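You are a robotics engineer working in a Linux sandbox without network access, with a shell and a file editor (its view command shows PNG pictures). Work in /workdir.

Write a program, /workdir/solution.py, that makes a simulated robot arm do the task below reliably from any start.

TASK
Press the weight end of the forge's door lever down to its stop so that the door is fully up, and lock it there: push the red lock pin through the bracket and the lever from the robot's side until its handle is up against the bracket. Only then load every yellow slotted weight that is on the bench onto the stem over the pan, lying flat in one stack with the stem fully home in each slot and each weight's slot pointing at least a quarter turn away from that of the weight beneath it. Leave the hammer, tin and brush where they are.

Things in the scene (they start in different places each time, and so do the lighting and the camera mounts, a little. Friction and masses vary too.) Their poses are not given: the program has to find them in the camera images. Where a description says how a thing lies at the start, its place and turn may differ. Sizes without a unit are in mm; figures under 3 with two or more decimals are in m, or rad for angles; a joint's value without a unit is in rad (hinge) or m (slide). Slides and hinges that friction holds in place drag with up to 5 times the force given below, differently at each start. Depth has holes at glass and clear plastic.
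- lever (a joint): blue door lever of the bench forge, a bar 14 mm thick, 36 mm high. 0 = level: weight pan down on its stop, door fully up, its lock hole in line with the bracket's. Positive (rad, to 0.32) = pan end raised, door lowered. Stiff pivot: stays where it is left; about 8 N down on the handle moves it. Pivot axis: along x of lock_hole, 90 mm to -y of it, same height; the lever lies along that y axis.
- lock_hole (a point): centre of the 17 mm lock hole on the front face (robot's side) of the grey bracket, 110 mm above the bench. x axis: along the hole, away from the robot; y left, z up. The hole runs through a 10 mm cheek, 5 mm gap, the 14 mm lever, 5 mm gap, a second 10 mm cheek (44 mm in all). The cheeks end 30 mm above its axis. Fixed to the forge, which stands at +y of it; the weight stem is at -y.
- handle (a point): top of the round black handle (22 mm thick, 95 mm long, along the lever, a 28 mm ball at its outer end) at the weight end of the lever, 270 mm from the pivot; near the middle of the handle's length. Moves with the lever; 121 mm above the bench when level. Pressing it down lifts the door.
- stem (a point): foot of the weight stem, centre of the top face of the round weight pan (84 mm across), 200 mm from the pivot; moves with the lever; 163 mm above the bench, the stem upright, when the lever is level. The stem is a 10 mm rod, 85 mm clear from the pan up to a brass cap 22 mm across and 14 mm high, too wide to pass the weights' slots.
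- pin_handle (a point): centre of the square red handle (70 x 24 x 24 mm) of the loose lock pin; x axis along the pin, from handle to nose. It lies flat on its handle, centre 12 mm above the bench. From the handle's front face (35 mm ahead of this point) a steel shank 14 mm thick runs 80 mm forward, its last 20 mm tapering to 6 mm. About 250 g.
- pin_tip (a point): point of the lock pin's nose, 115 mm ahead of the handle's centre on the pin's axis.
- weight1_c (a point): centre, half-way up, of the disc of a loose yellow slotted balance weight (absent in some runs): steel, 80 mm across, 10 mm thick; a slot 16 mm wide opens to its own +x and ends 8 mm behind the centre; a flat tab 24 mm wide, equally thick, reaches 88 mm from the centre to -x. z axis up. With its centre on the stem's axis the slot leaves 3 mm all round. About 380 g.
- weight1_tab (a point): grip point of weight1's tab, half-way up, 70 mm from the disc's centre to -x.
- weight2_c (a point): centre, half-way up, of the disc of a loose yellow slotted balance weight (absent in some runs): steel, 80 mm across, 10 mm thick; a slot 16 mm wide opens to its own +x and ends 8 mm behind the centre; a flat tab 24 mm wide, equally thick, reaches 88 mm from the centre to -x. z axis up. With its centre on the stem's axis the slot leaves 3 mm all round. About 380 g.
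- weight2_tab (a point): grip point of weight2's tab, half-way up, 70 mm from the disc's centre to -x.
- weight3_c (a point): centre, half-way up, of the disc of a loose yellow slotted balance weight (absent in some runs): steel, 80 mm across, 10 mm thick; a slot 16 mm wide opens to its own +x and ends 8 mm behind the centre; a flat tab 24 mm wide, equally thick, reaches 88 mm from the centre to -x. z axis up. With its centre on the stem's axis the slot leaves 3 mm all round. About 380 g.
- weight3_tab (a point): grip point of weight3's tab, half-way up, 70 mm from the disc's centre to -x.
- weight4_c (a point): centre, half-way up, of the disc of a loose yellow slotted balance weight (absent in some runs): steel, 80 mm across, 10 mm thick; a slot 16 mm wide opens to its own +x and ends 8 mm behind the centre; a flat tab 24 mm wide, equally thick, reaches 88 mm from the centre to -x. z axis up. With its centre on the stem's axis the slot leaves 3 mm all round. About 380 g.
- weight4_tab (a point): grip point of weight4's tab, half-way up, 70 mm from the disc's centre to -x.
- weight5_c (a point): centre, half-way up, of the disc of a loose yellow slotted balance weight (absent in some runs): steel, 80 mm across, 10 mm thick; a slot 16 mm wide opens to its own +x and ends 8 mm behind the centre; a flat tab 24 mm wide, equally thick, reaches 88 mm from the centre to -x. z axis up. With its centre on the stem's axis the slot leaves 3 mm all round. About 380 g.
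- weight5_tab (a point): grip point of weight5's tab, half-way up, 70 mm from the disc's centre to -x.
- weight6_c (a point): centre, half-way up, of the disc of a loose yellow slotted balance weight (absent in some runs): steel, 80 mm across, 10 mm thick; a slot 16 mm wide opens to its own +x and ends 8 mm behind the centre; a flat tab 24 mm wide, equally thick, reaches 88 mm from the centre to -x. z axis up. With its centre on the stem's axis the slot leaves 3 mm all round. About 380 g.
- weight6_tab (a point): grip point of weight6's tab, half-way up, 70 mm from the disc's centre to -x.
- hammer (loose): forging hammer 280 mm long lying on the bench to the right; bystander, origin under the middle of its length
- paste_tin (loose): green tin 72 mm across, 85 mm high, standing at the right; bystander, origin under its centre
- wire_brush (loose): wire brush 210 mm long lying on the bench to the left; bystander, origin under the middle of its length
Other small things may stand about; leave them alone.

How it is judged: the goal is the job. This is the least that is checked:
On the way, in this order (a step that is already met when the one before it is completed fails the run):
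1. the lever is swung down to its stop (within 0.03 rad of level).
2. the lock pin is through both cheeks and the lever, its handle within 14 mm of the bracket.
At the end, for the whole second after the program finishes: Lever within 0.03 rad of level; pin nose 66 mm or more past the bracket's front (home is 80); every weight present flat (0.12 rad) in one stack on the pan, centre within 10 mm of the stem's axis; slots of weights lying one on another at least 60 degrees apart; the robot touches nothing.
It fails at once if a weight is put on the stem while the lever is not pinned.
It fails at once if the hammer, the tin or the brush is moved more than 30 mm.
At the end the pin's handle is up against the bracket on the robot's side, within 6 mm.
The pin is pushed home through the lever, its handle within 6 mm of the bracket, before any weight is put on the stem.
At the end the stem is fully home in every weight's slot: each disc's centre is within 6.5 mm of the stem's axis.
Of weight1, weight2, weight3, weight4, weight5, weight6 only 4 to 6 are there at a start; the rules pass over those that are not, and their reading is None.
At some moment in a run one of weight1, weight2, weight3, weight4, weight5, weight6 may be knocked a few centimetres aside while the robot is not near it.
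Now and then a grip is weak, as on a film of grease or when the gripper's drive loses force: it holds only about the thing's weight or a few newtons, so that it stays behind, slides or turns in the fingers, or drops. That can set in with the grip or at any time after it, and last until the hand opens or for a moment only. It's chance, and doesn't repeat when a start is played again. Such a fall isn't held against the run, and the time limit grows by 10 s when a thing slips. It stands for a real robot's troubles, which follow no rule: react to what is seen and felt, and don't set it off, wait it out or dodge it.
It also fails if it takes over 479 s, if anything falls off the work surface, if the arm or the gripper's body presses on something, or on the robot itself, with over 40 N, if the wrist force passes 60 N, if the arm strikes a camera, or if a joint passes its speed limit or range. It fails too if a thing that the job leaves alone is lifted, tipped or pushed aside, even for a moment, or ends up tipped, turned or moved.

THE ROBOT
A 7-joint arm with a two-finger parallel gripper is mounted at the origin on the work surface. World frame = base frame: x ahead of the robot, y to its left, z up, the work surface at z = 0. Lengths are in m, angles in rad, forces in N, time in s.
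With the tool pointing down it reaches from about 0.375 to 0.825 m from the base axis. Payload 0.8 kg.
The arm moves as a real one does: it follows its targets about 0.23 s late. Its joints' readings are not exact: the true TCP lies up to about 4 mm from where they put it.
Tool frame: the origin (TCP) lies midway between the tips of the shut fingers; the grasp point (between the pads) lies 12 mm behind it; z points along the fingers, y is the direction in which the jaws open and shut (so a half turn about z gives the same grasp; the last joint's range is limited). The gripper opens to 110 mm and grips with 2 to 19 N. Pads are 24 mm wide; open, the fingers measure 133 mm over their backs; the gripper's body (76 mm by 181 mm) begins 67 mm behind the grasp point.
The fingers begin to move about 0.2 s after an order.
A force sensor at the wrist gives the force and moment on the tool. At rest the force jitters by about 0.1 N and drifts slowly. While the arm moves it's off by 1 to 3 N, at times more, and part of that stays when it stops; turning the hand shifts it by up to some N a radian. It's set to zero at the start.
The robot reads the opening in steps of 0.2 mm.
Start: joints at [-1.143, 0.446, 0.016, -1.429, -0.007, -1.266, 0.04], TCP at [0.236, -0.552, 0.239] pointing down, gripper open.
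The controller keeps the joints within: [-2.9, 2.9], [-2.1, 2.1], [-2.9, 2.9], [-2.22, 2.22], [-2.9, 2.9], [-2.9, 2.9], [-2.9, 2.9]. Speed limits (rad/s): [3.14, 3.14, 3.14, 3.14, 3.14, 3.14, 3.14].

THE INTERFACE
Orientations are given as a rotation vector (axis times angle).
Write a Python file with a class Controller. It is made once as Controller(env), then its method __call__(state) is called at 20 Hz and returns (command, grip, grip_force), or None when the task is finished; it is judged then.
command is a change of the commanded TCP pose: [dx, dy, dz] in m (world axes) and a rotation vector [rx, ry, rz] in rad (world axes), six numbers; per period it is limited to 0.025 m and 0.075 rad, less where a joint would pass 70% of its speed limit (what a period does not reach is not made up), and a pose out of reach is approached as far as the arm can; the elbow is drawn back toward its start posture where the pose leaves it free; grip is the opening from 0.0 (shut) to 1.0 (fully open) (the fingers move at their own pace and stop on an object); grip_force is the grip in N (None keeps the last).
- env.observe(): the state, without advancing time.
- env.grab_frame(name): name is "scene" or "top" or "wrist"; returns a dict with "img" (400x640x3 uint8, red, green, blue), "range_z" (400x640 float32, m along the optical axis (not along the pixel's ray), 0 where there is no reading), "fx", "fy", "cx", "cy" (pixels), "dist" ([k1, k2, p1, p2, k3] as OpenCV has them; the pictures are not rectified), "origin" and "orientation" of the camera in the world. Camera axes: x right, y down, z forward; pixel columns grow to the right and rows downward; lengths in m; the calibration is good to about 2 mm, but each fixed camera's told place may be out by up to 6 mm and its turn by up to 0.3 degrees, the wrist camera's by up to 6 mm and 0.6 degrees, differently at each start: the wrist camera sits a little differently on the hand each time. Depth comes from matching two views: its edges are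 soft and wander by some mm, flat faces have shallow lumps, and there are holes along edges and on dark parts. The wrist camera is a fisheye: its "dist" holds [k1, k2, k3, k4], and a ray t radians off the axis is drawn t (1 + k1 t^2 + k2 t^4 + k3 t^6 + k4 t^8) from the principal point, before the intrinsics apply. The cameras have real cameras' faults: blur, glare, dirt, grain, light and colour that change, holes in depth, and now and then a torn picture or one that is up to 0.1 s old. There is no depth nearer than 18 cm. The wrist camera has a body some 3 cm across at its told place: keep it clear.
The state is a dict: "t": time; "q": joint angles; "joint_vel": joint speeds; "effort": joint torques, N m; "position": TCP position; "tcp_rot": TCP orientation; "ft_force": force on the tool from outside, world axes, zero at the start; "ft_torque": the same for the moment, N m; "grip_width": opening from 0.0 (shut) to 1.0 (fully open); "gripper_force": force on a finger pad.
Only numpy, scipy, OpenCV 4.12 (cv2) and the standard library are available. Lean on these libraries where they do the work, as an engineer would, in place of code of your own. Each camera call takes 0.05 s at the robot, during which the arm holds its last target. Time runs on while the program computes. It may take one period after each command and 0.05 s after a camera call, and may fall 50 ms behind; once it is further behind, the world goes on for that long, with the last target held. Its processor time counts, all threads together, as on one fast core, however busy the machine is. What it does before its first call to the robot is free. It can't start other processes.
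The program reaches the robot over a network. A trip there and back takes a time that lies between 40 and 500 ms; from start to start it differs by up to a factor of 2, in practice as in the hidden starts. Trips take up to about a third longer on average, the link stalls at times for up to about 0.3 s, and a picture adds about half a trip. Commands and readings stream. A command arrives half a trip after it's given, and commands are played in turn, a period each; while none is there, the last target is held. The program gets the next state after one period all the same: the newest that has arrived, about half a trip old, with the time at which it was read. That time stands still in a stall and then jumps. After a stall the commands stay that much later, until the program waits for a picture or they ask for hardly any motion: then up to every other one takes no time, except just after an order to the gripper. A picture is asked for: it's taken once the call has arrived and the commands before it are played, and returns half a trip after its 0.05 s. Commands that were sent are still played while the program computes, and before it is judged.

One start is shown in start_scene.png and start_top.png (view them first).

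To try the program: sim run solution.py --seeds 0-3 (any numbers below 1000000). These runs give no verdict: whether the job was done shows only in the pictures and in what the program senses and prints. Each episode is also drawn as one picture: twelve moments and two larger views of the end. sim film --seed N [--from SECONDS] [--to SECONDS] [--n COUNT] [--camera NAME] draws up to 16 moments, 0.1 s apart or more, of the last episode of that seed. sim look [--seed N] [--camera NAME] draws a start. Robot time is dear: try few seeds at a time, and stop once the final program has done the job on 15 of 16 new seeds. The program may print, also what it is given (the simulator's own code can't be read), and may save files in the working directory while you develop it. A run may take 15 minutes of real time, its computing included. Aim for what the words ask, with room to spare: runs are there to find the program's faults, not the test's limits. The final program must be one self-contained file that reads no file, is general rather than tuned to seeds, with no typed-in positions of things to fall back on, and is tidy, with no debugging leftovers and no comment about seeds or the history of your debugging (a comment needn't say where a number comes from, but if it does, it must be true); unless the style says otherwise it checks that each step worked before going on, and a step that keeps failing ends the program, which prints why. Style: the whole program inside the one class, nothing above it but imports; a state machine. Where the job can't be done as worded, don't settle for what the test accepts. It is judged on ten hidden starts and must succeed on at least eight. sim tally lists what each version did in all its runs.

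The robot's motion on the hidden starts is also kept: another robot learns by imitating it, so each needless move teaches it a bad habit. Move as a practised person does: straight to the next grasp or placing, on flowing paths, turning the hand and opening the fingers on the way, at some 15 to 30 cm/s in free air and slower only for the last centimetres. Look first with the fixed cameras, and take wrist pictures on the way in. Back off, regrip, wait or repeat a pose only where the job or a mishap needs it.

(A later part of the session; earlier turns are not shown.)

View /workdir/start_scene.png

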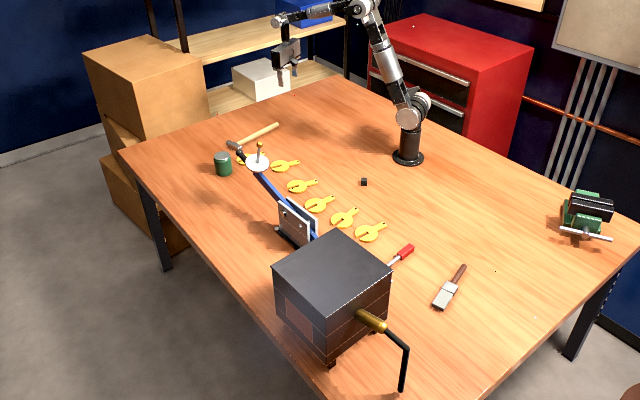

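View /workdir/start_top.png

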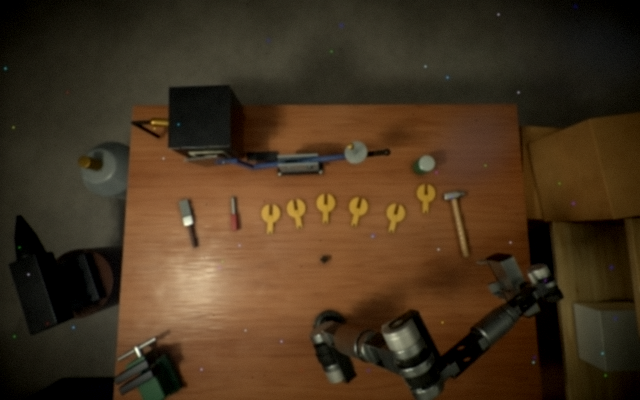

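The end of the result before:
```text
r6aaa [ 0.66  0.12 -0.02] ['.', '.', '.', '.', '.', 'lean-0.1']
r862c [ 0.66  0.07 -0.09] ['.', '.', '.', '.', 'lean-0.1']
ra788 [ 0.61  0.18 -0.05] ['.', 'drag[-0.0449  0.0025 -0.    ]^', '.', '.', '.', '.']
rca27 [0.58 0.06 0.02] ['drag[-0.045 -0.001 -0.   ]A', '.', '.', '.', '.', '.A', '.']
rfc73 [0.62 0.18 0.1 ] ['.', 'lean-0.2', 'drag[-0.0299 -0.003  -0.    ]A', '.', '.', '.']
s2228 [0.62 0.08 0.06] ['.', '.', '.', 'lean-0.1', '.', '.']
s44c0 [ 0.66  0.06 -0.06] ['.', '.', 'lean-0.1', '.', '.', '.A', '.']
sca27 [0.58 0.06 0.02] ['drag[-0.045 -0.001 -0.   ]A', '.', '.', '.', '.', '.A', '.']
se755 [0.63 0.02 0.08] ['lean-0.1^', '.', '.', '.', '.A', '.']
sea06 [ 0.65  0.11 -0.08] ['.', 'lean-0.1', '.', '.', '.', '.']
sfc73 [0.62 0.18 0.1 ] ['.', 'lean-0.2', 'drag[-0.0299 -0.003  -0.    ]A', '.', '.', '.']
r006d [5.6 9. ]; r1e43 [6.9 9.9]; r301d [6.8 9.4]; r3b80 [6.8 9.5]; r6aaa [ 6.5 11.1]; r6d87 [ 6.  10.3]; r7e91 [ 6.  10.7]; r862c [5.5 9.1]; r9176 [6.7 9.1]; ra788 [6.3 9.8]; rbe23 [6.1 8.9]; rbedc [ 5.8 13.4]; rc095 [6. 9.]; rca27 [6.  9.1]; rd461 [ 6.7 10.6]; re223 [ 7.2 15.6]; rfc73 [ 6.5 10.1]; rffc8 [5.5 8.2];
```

```bash
cd /workdir && md5sum solution.py && sim run solution.py --seeds 200-203
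```

```text
add790f55798ddeb604d5824c29aa6c6  solution.py
seed 200: ran (113.69 s, 3.46 s of it while the program computed)
  peaks (forces smoothed over 0.04 s; joint_speed as a share of its limit): {'wrist_N': 22.97, 'joint_speed': 0.36}
  printed:
    56.2 s: the weight slipped out
    61.8 s: the weight slipped out
    Done: lever pinned, 6 weights on the stem.
seed 201: ran (98.93 s, 3.81 s of it while the program computed)
  peaks (forces smoothed over 0.04 s; joint_speed as a share of its limit): {'wrist_N': 22.91, 'joint_speed': 0.67}
  printed:
    Done: lever pinned, 6 weights on the stem.
seed 202: ran (106.92 s, 3.78 s of it while the program computed)
  peaks (forces smoothed over 0.04 s; joint_speed as a share of its limit): {'wrist_N': 22.84, 'joint_speed': 0.61}
  printed:
    46.6 s: a weight has fallen off the stack
    60.1 s: the weight had to be drawn clear
    79.7 s: the weight slipped out
    Done: lever pinned, 4 weights on the stem.
seed 203: ran (102.69 s, 3.81 s of it while the program computed)
  peaks (forces smoothed over 0.04 s; joint_speed as a share of its limit): {'wrist_N': 24.92, 'joint_speed': 0.38}
  printed:
    Done: lever pinned, 6 weights on the stem.
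seed 200 drawn, picture: /workdir/pics/film_87_200.png
seed 201 drawn, picture: /workdir/pics/film_87_201.png
seed 202 drawn, picture: /workdir/pics/film_87_202.png
seed 203 drawn, picture: /workdir/pics/film_87_203.png
4 run
```

View /workdir/pics/film_87_202.png

```bash
cd /workdir && sim run solution.py --seeds 204-207
```

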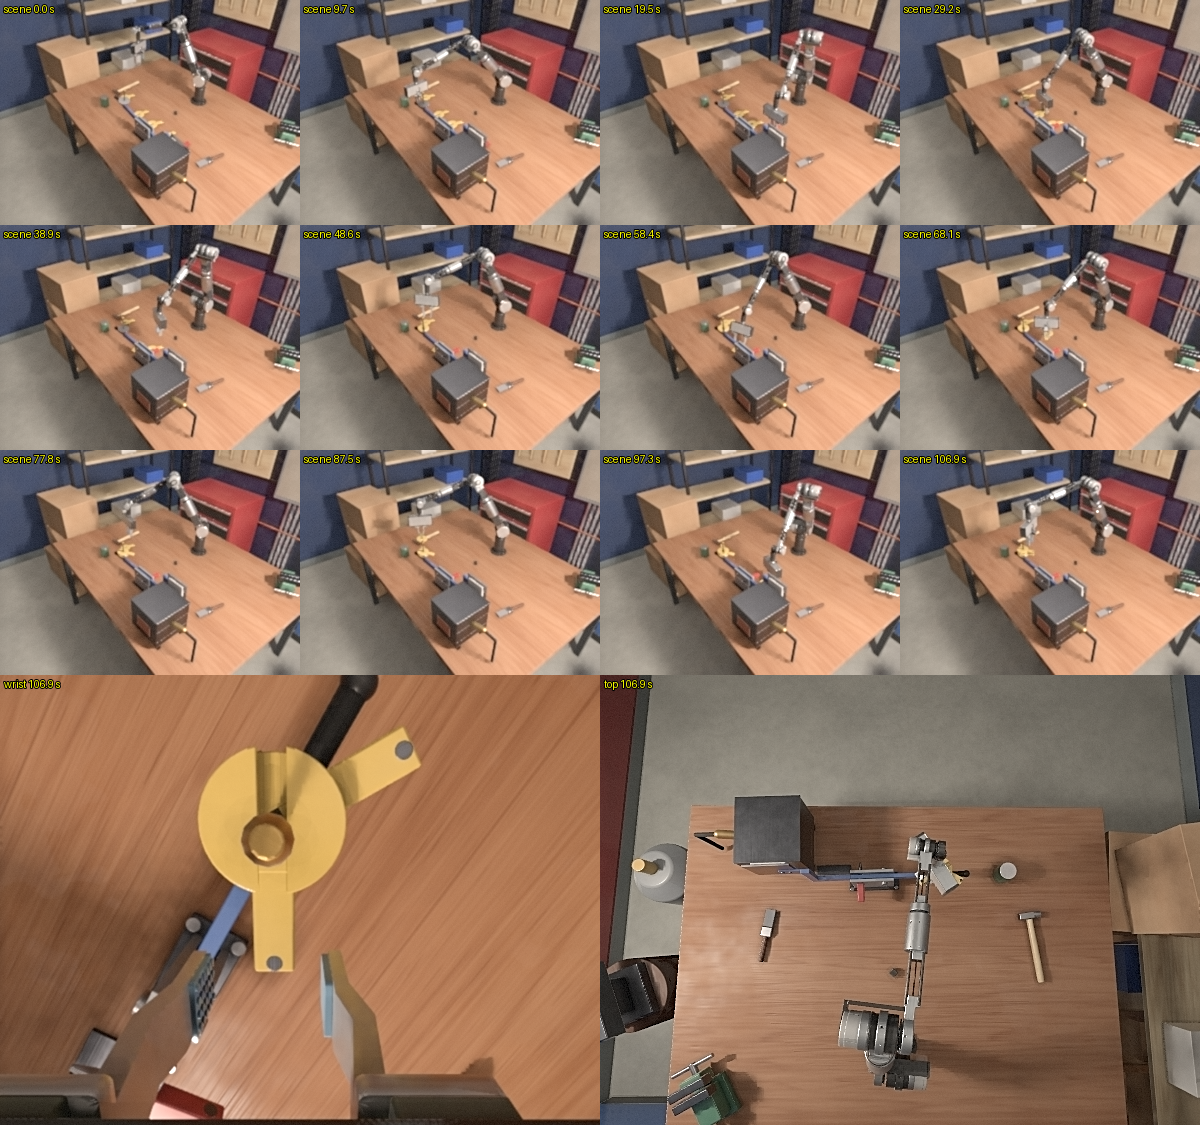

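```text
seed 204: ran (99.45 s, 3.64 s of it while the program computed)
  peaks (forces smoothed over 0.04 s; joint_speed as a share of its limit): {'wrist_N': 22.83, 'joint_speed': 0.36}
  printed:
    Done: lever pinned, 6 weights on the stem.
seed 205: ran (104.52 s, 3.63 s of it while the program computed)
  peaks (forces smoothed over 0.04 s; joint_speed as a share of its limit): {'wrist_N': 24.26, 'joint_speed': 0.34}
  printed:
    Done: lever pinned, 6 weights on the stem.
seed 206: ran (108.72 s, 3.57 s of it while the program computed)
  peaks (forces smoothed over 0.04 s; joint_speed as a share of its limit): {'wrist_N': 25.01, 'joint_speed': 0.38}
  printed:
    44.2 s: the weight slipped out
    Done: lever pinned, 6 weights on the stem.
seed 207: ran (95.67 s, 3.54 s of it while the program computed)
  peaks (forces smoothed over 0.04 s; joint_speed as a share of its limit): {'wrist_N': 19.24, 'joint_speed': 0.35}
  printed:
    Done: lever pinned, 6 weights on the stem.
seed 204 drawn, picture: /workdir/pics/film_91_204.png
seed 205 drawn, picture: /workdir/pics/film_91_205.png
seed 206 drawn, picture: /workdir/pics/film_91_206.png
seed 207 drawn, picture: /workdir/pics/film_91_207.png
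4 run
```

```bash
cd /workdir && sim run solution.py --seeds 208-211 | grep -v 'drawn, '; sim run solution.py --seeds 212-215 | grep -v 'drawn, '
```

```text
seed 208: ran (85.41 s, 3.48 s of it while the program computed)
  peaks (forces smoothed over 0.04 s; joint_speed as a share of its limit): {'wrist_N': 22.4, 'joint_speed': 0.37}
  printed:
    54.3 s: the weight was not seated
    Done: lever pinned, 4 weights on the stem.
seed 209: ran (90.28 s, 3.75 s of it while the program computed)
  peaks (forces smoothed over 0.04 s; joint_speed as a share of its limit): {'wrist_N': 25.25, 'joint_speed': 0.38}
  printed:
    40.7 s: the weight slipped out
    Done: lever pinned, 5 weights on the stem.
seed 210: ran (96.56 s, 3.62 s of it while the program computed)
  peaks (forces smoothed over 0.04 s; joint_speed as a share of its limit): {'wrist_N': 19.93, 'joint_speed': 0.36}
  printed:
    Done: lever pinned, 6 weights on the stem.
seed 211: ran (79.54 s, 3.57 s of it while the program computed)
  peaks (forces smoothed over 0.04 s; joint_speed as a share of its limit): {'wrist_N': 26.04, 'joint_speed': 0.37}
  printed:
    Done: lever pinned, 4 weights on the stem.
4 run
seed 212: ran (81.93 s, 3.56 s of it while the program computed)
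  peaks (forces smoothed over 0.04 s; joint_speed as a share of its limit): {'wrist_N': 22.88, 'joint_speed': 0.34}
  printed:
    Done: lever pinned, 4 weights on the stem.
seed 213: ran (101.65 s, 3.33 s of it while the program computed)
  peaks (forces smoothed over 0.04 s; joint_speed as a share of its limit): {'wrist_N': 23.03, 'joint_speed': 0.35}
  printed:
    Done: lever pinned, 6 weights on the stem.
seed 214: ran (107.82 s, 3.7 s of it while the program computed)
  peaks (forces smoothed over 0.04 s; joint_speed as a share of its limit): {'wrist_N': 22.96, 'joint_speed': 0.37}
  printed:
    92.0 s: the weight slipped out
    Done: lever pinned, 6 weights on the stem.
seed 215: ran (72.92 s, 3.39 s of it while the program computed)
  peaks (forces smoothed over 0.04 s; joint_speed as a share of its limit): {'wrist_N': 18.86, 'joint_speed': 0.36}
  printed:
    Done: lever pinned, 4 weights on the stem.
4 run
```

```bash
cd /workdir && for s in $(seq 200 215); do sim film --seed $s --camera top --n 2 >/dev/null; done; python3 - <<'E'
import cv2,glob,os,numpy as np
new=lambda p:max(glob.glob(p),key=os.path.getmtime)
T=[];D=[]
for s in range(200,216):
    a=cv2.imread(new(f'pics/film_*_{s}.png'))[675:]
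    t=np.hstack([cv2.resize(a[0:400,100:500],(260,260),interpolation=cv2.INTER_AREA),cv2.resize(a[110:370,680:1130],(450,260))]); cv2.putText(t,str(s),(5,250),0,.8,(255,255,255),2); T.append(t)
    p=cv2.imread(new(f'pics/part_*_{s}.png')); D.append(p)
print(D[0].shape)
for k,n in((0,'a.png'),(8,'b.png')): cv2.imwrite(n,np.vstack([np.hstack(T[k+i:k+i+2]) for i in range(0,8,2)]))
cv2.imwrite('c.png',D[0])
E
```

View /workdir/a.png

View /workdir/b.png

View /workdir/c.png

```text
(450, 1200, 3)
```

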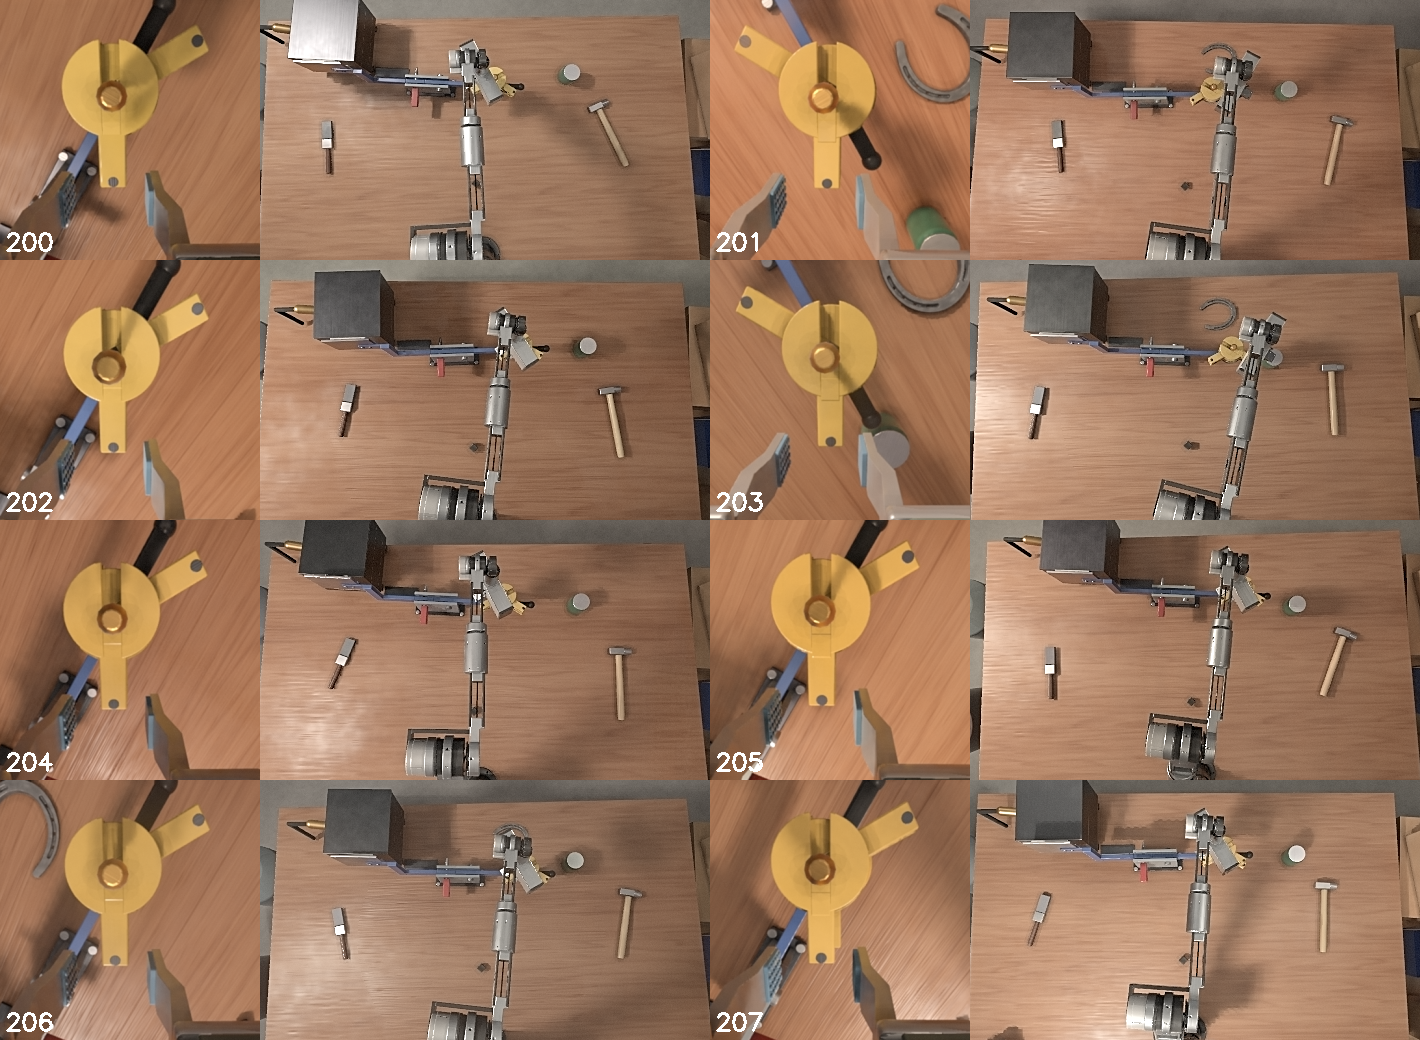

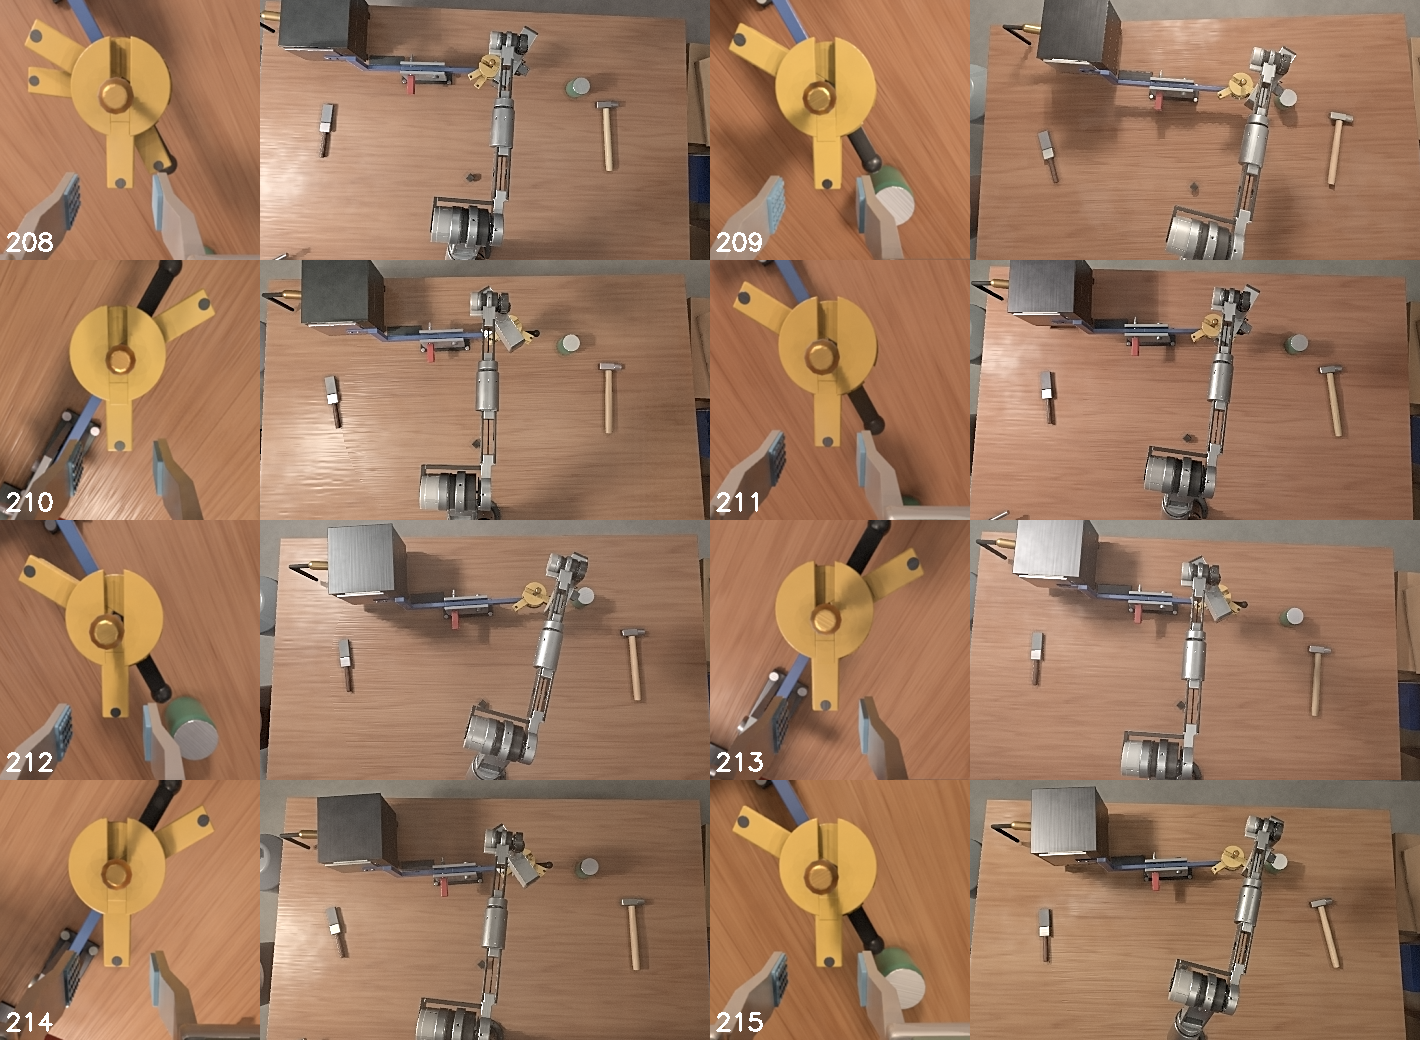

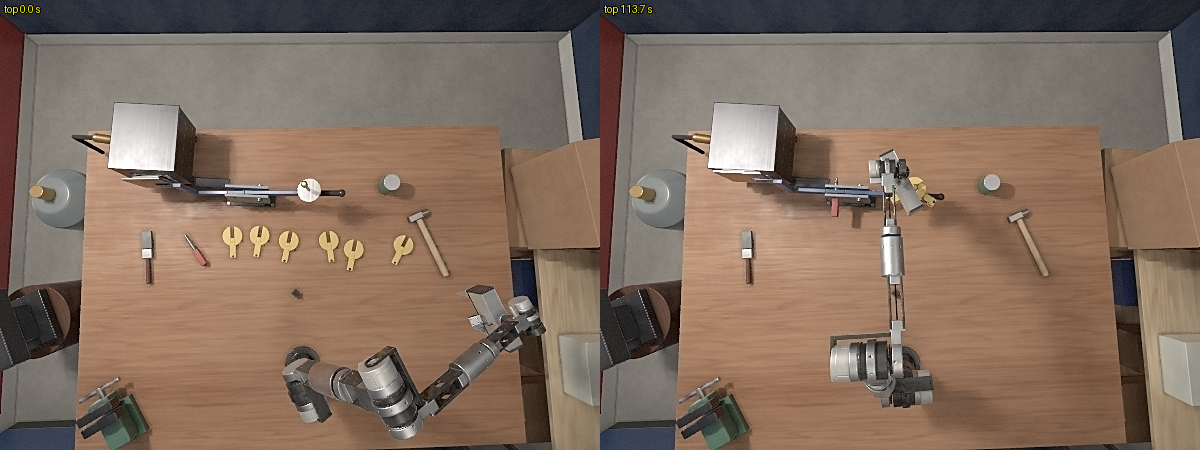

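```bash
cd /workdir && python3 - <<'E'
import cv2,glob,os,numpy as np
new=lambda p:max(glob.glob(p),key=os.path.getmtime)
T=[]
for s in range(200,216):
    p=cv2.cvtColor(cv2.imread(new(f'pics/part_*_{s}.png')),cv2.COLOR_BGR2GRAY); a,b=p[120:320,100:520],p[120:320,700:1120]
    t=np.dstack([b,b,a]); t=cv2.resize(t,None,fx=1.15,fy=1.15); cv2.putText(t,str(s),(5,222),0,.7,(255,255,255),2); T.append(t)
cv2.imwrite('a.png',np.vstack([np.hstack(T[i:i+4]) for i in range(0,16,4)]))
E
md5sum solution.py; sim tally | tail -25; head -12 solution.py; grep -nE 'seed|debug|open\(|pickle' solution.py; wc -l solution.py
```

View /workdir/a.png

```text
add790f55798ddeb604d5824c29aa6c6  solution.py
versions 1-5: 13 runs
version 6, dev.py: 4 runs, on seeds 1-3,5; peak wrist force 25 N, highest fall 1 mm, largest shift of a thing to be left alone 0 mm
version 7, dev.py: 4 runs, on seeds 6-9; peak wrist force 56 N, highest fall 134 mm, largest shift of a thing to be left alone 36 mm
version 8, probe.py: 1 runs, on seeds 3; peak wrist force 21 N, highest fall 0 mm, largest shift of a thing to be left alone 0 mm
version 9, dev.py: 2 runs, on seeds 7-8; peak wrist force 25 N, highest fall 0 mm, largest shift of a thing to be left alone 0 mm
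version 10, grab2.py: 24 runs, on seeds 100-123; peak wrist force 0 N, highest fall 0 mm, largest shift of a thing to be left alone 0 mm
version 11, dev.py: 4 runs, on seeds 6-9; peak wrist force 43 N, highest fall 54 mm, largest shift of a thing to be left alone 0 mm
version 12, dev.py: 4 runs, on seeds 8,10-12; peak wrist force 60 N, highest fall 70 mm, largest shift of a thing to be left alone 0 mm
version 13, dev.py: 3 runs, on seeds 8,12-13; peak wrist force 40 N, highest fall 153 mm, largest shift of a thing to be left alone 0 mm
version 14, nm.py: 16 runs, on seeds 112-119; peak wrist force 0 N, highest fall 0 mm, largest shift of a thing to be left alone 0 mm
version 15, dev.py: 4 runs, on seeds 12,113,116,118; peak wrist force 27 N, highest fall 20 mm, largest shift of a thing to be left alone 0 mm
version 16, dev.py: 4 runs, on seeds 12,102,113,118; peak wrist force 26 N, highest fall 0 mm, largest shift of a thing to be left alone 0 mm
version 17, solution.py as it stands: 16 runs, on seeds 200-215; peak wrist force 26 N, highest fall 84 mm, largest shift of a thing to be left alone 0 mm
from types import SimpleNamespace

import cv2
import numpy as np
from scipy.ndimage import distance_transform_edt
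from scipy.optimize import least_squares, linear_sum_assignment
from scipy.spatial.distance import cdist
from scipy.spatial.transform import Rotation


class Controller:
    """Lowers the forge's door lever, pins it, and stacks the slotted weights on its stem.
1334 solution.py
```

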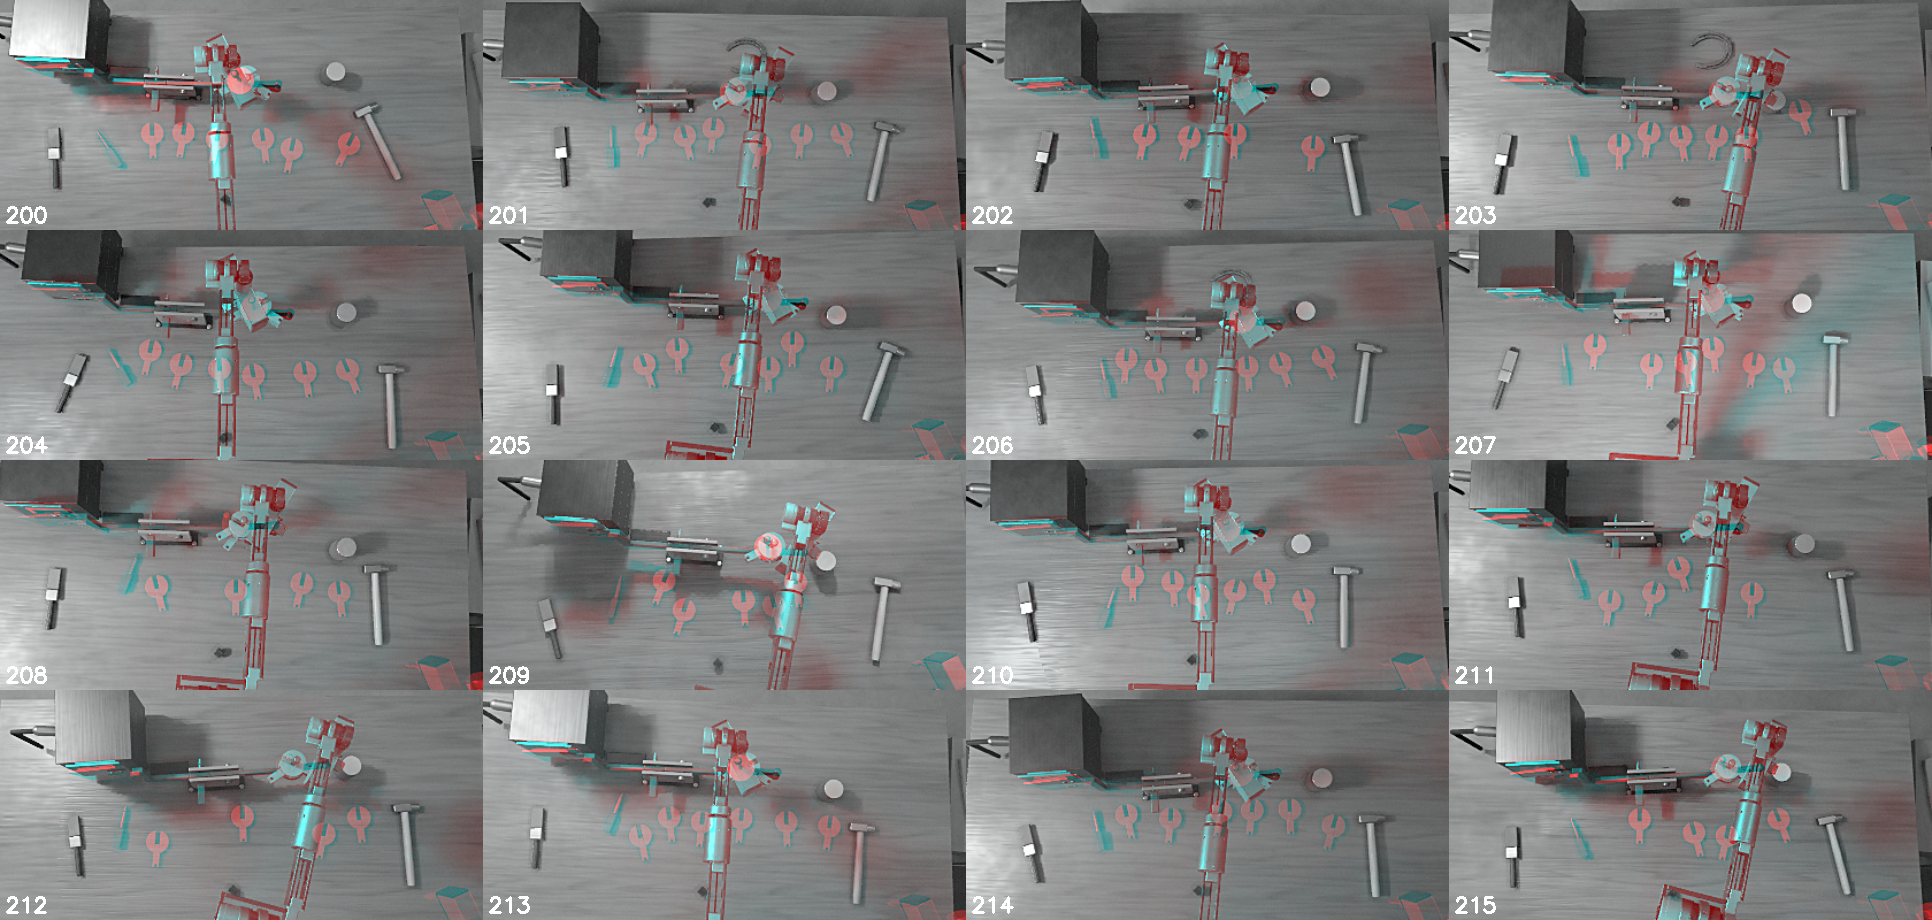

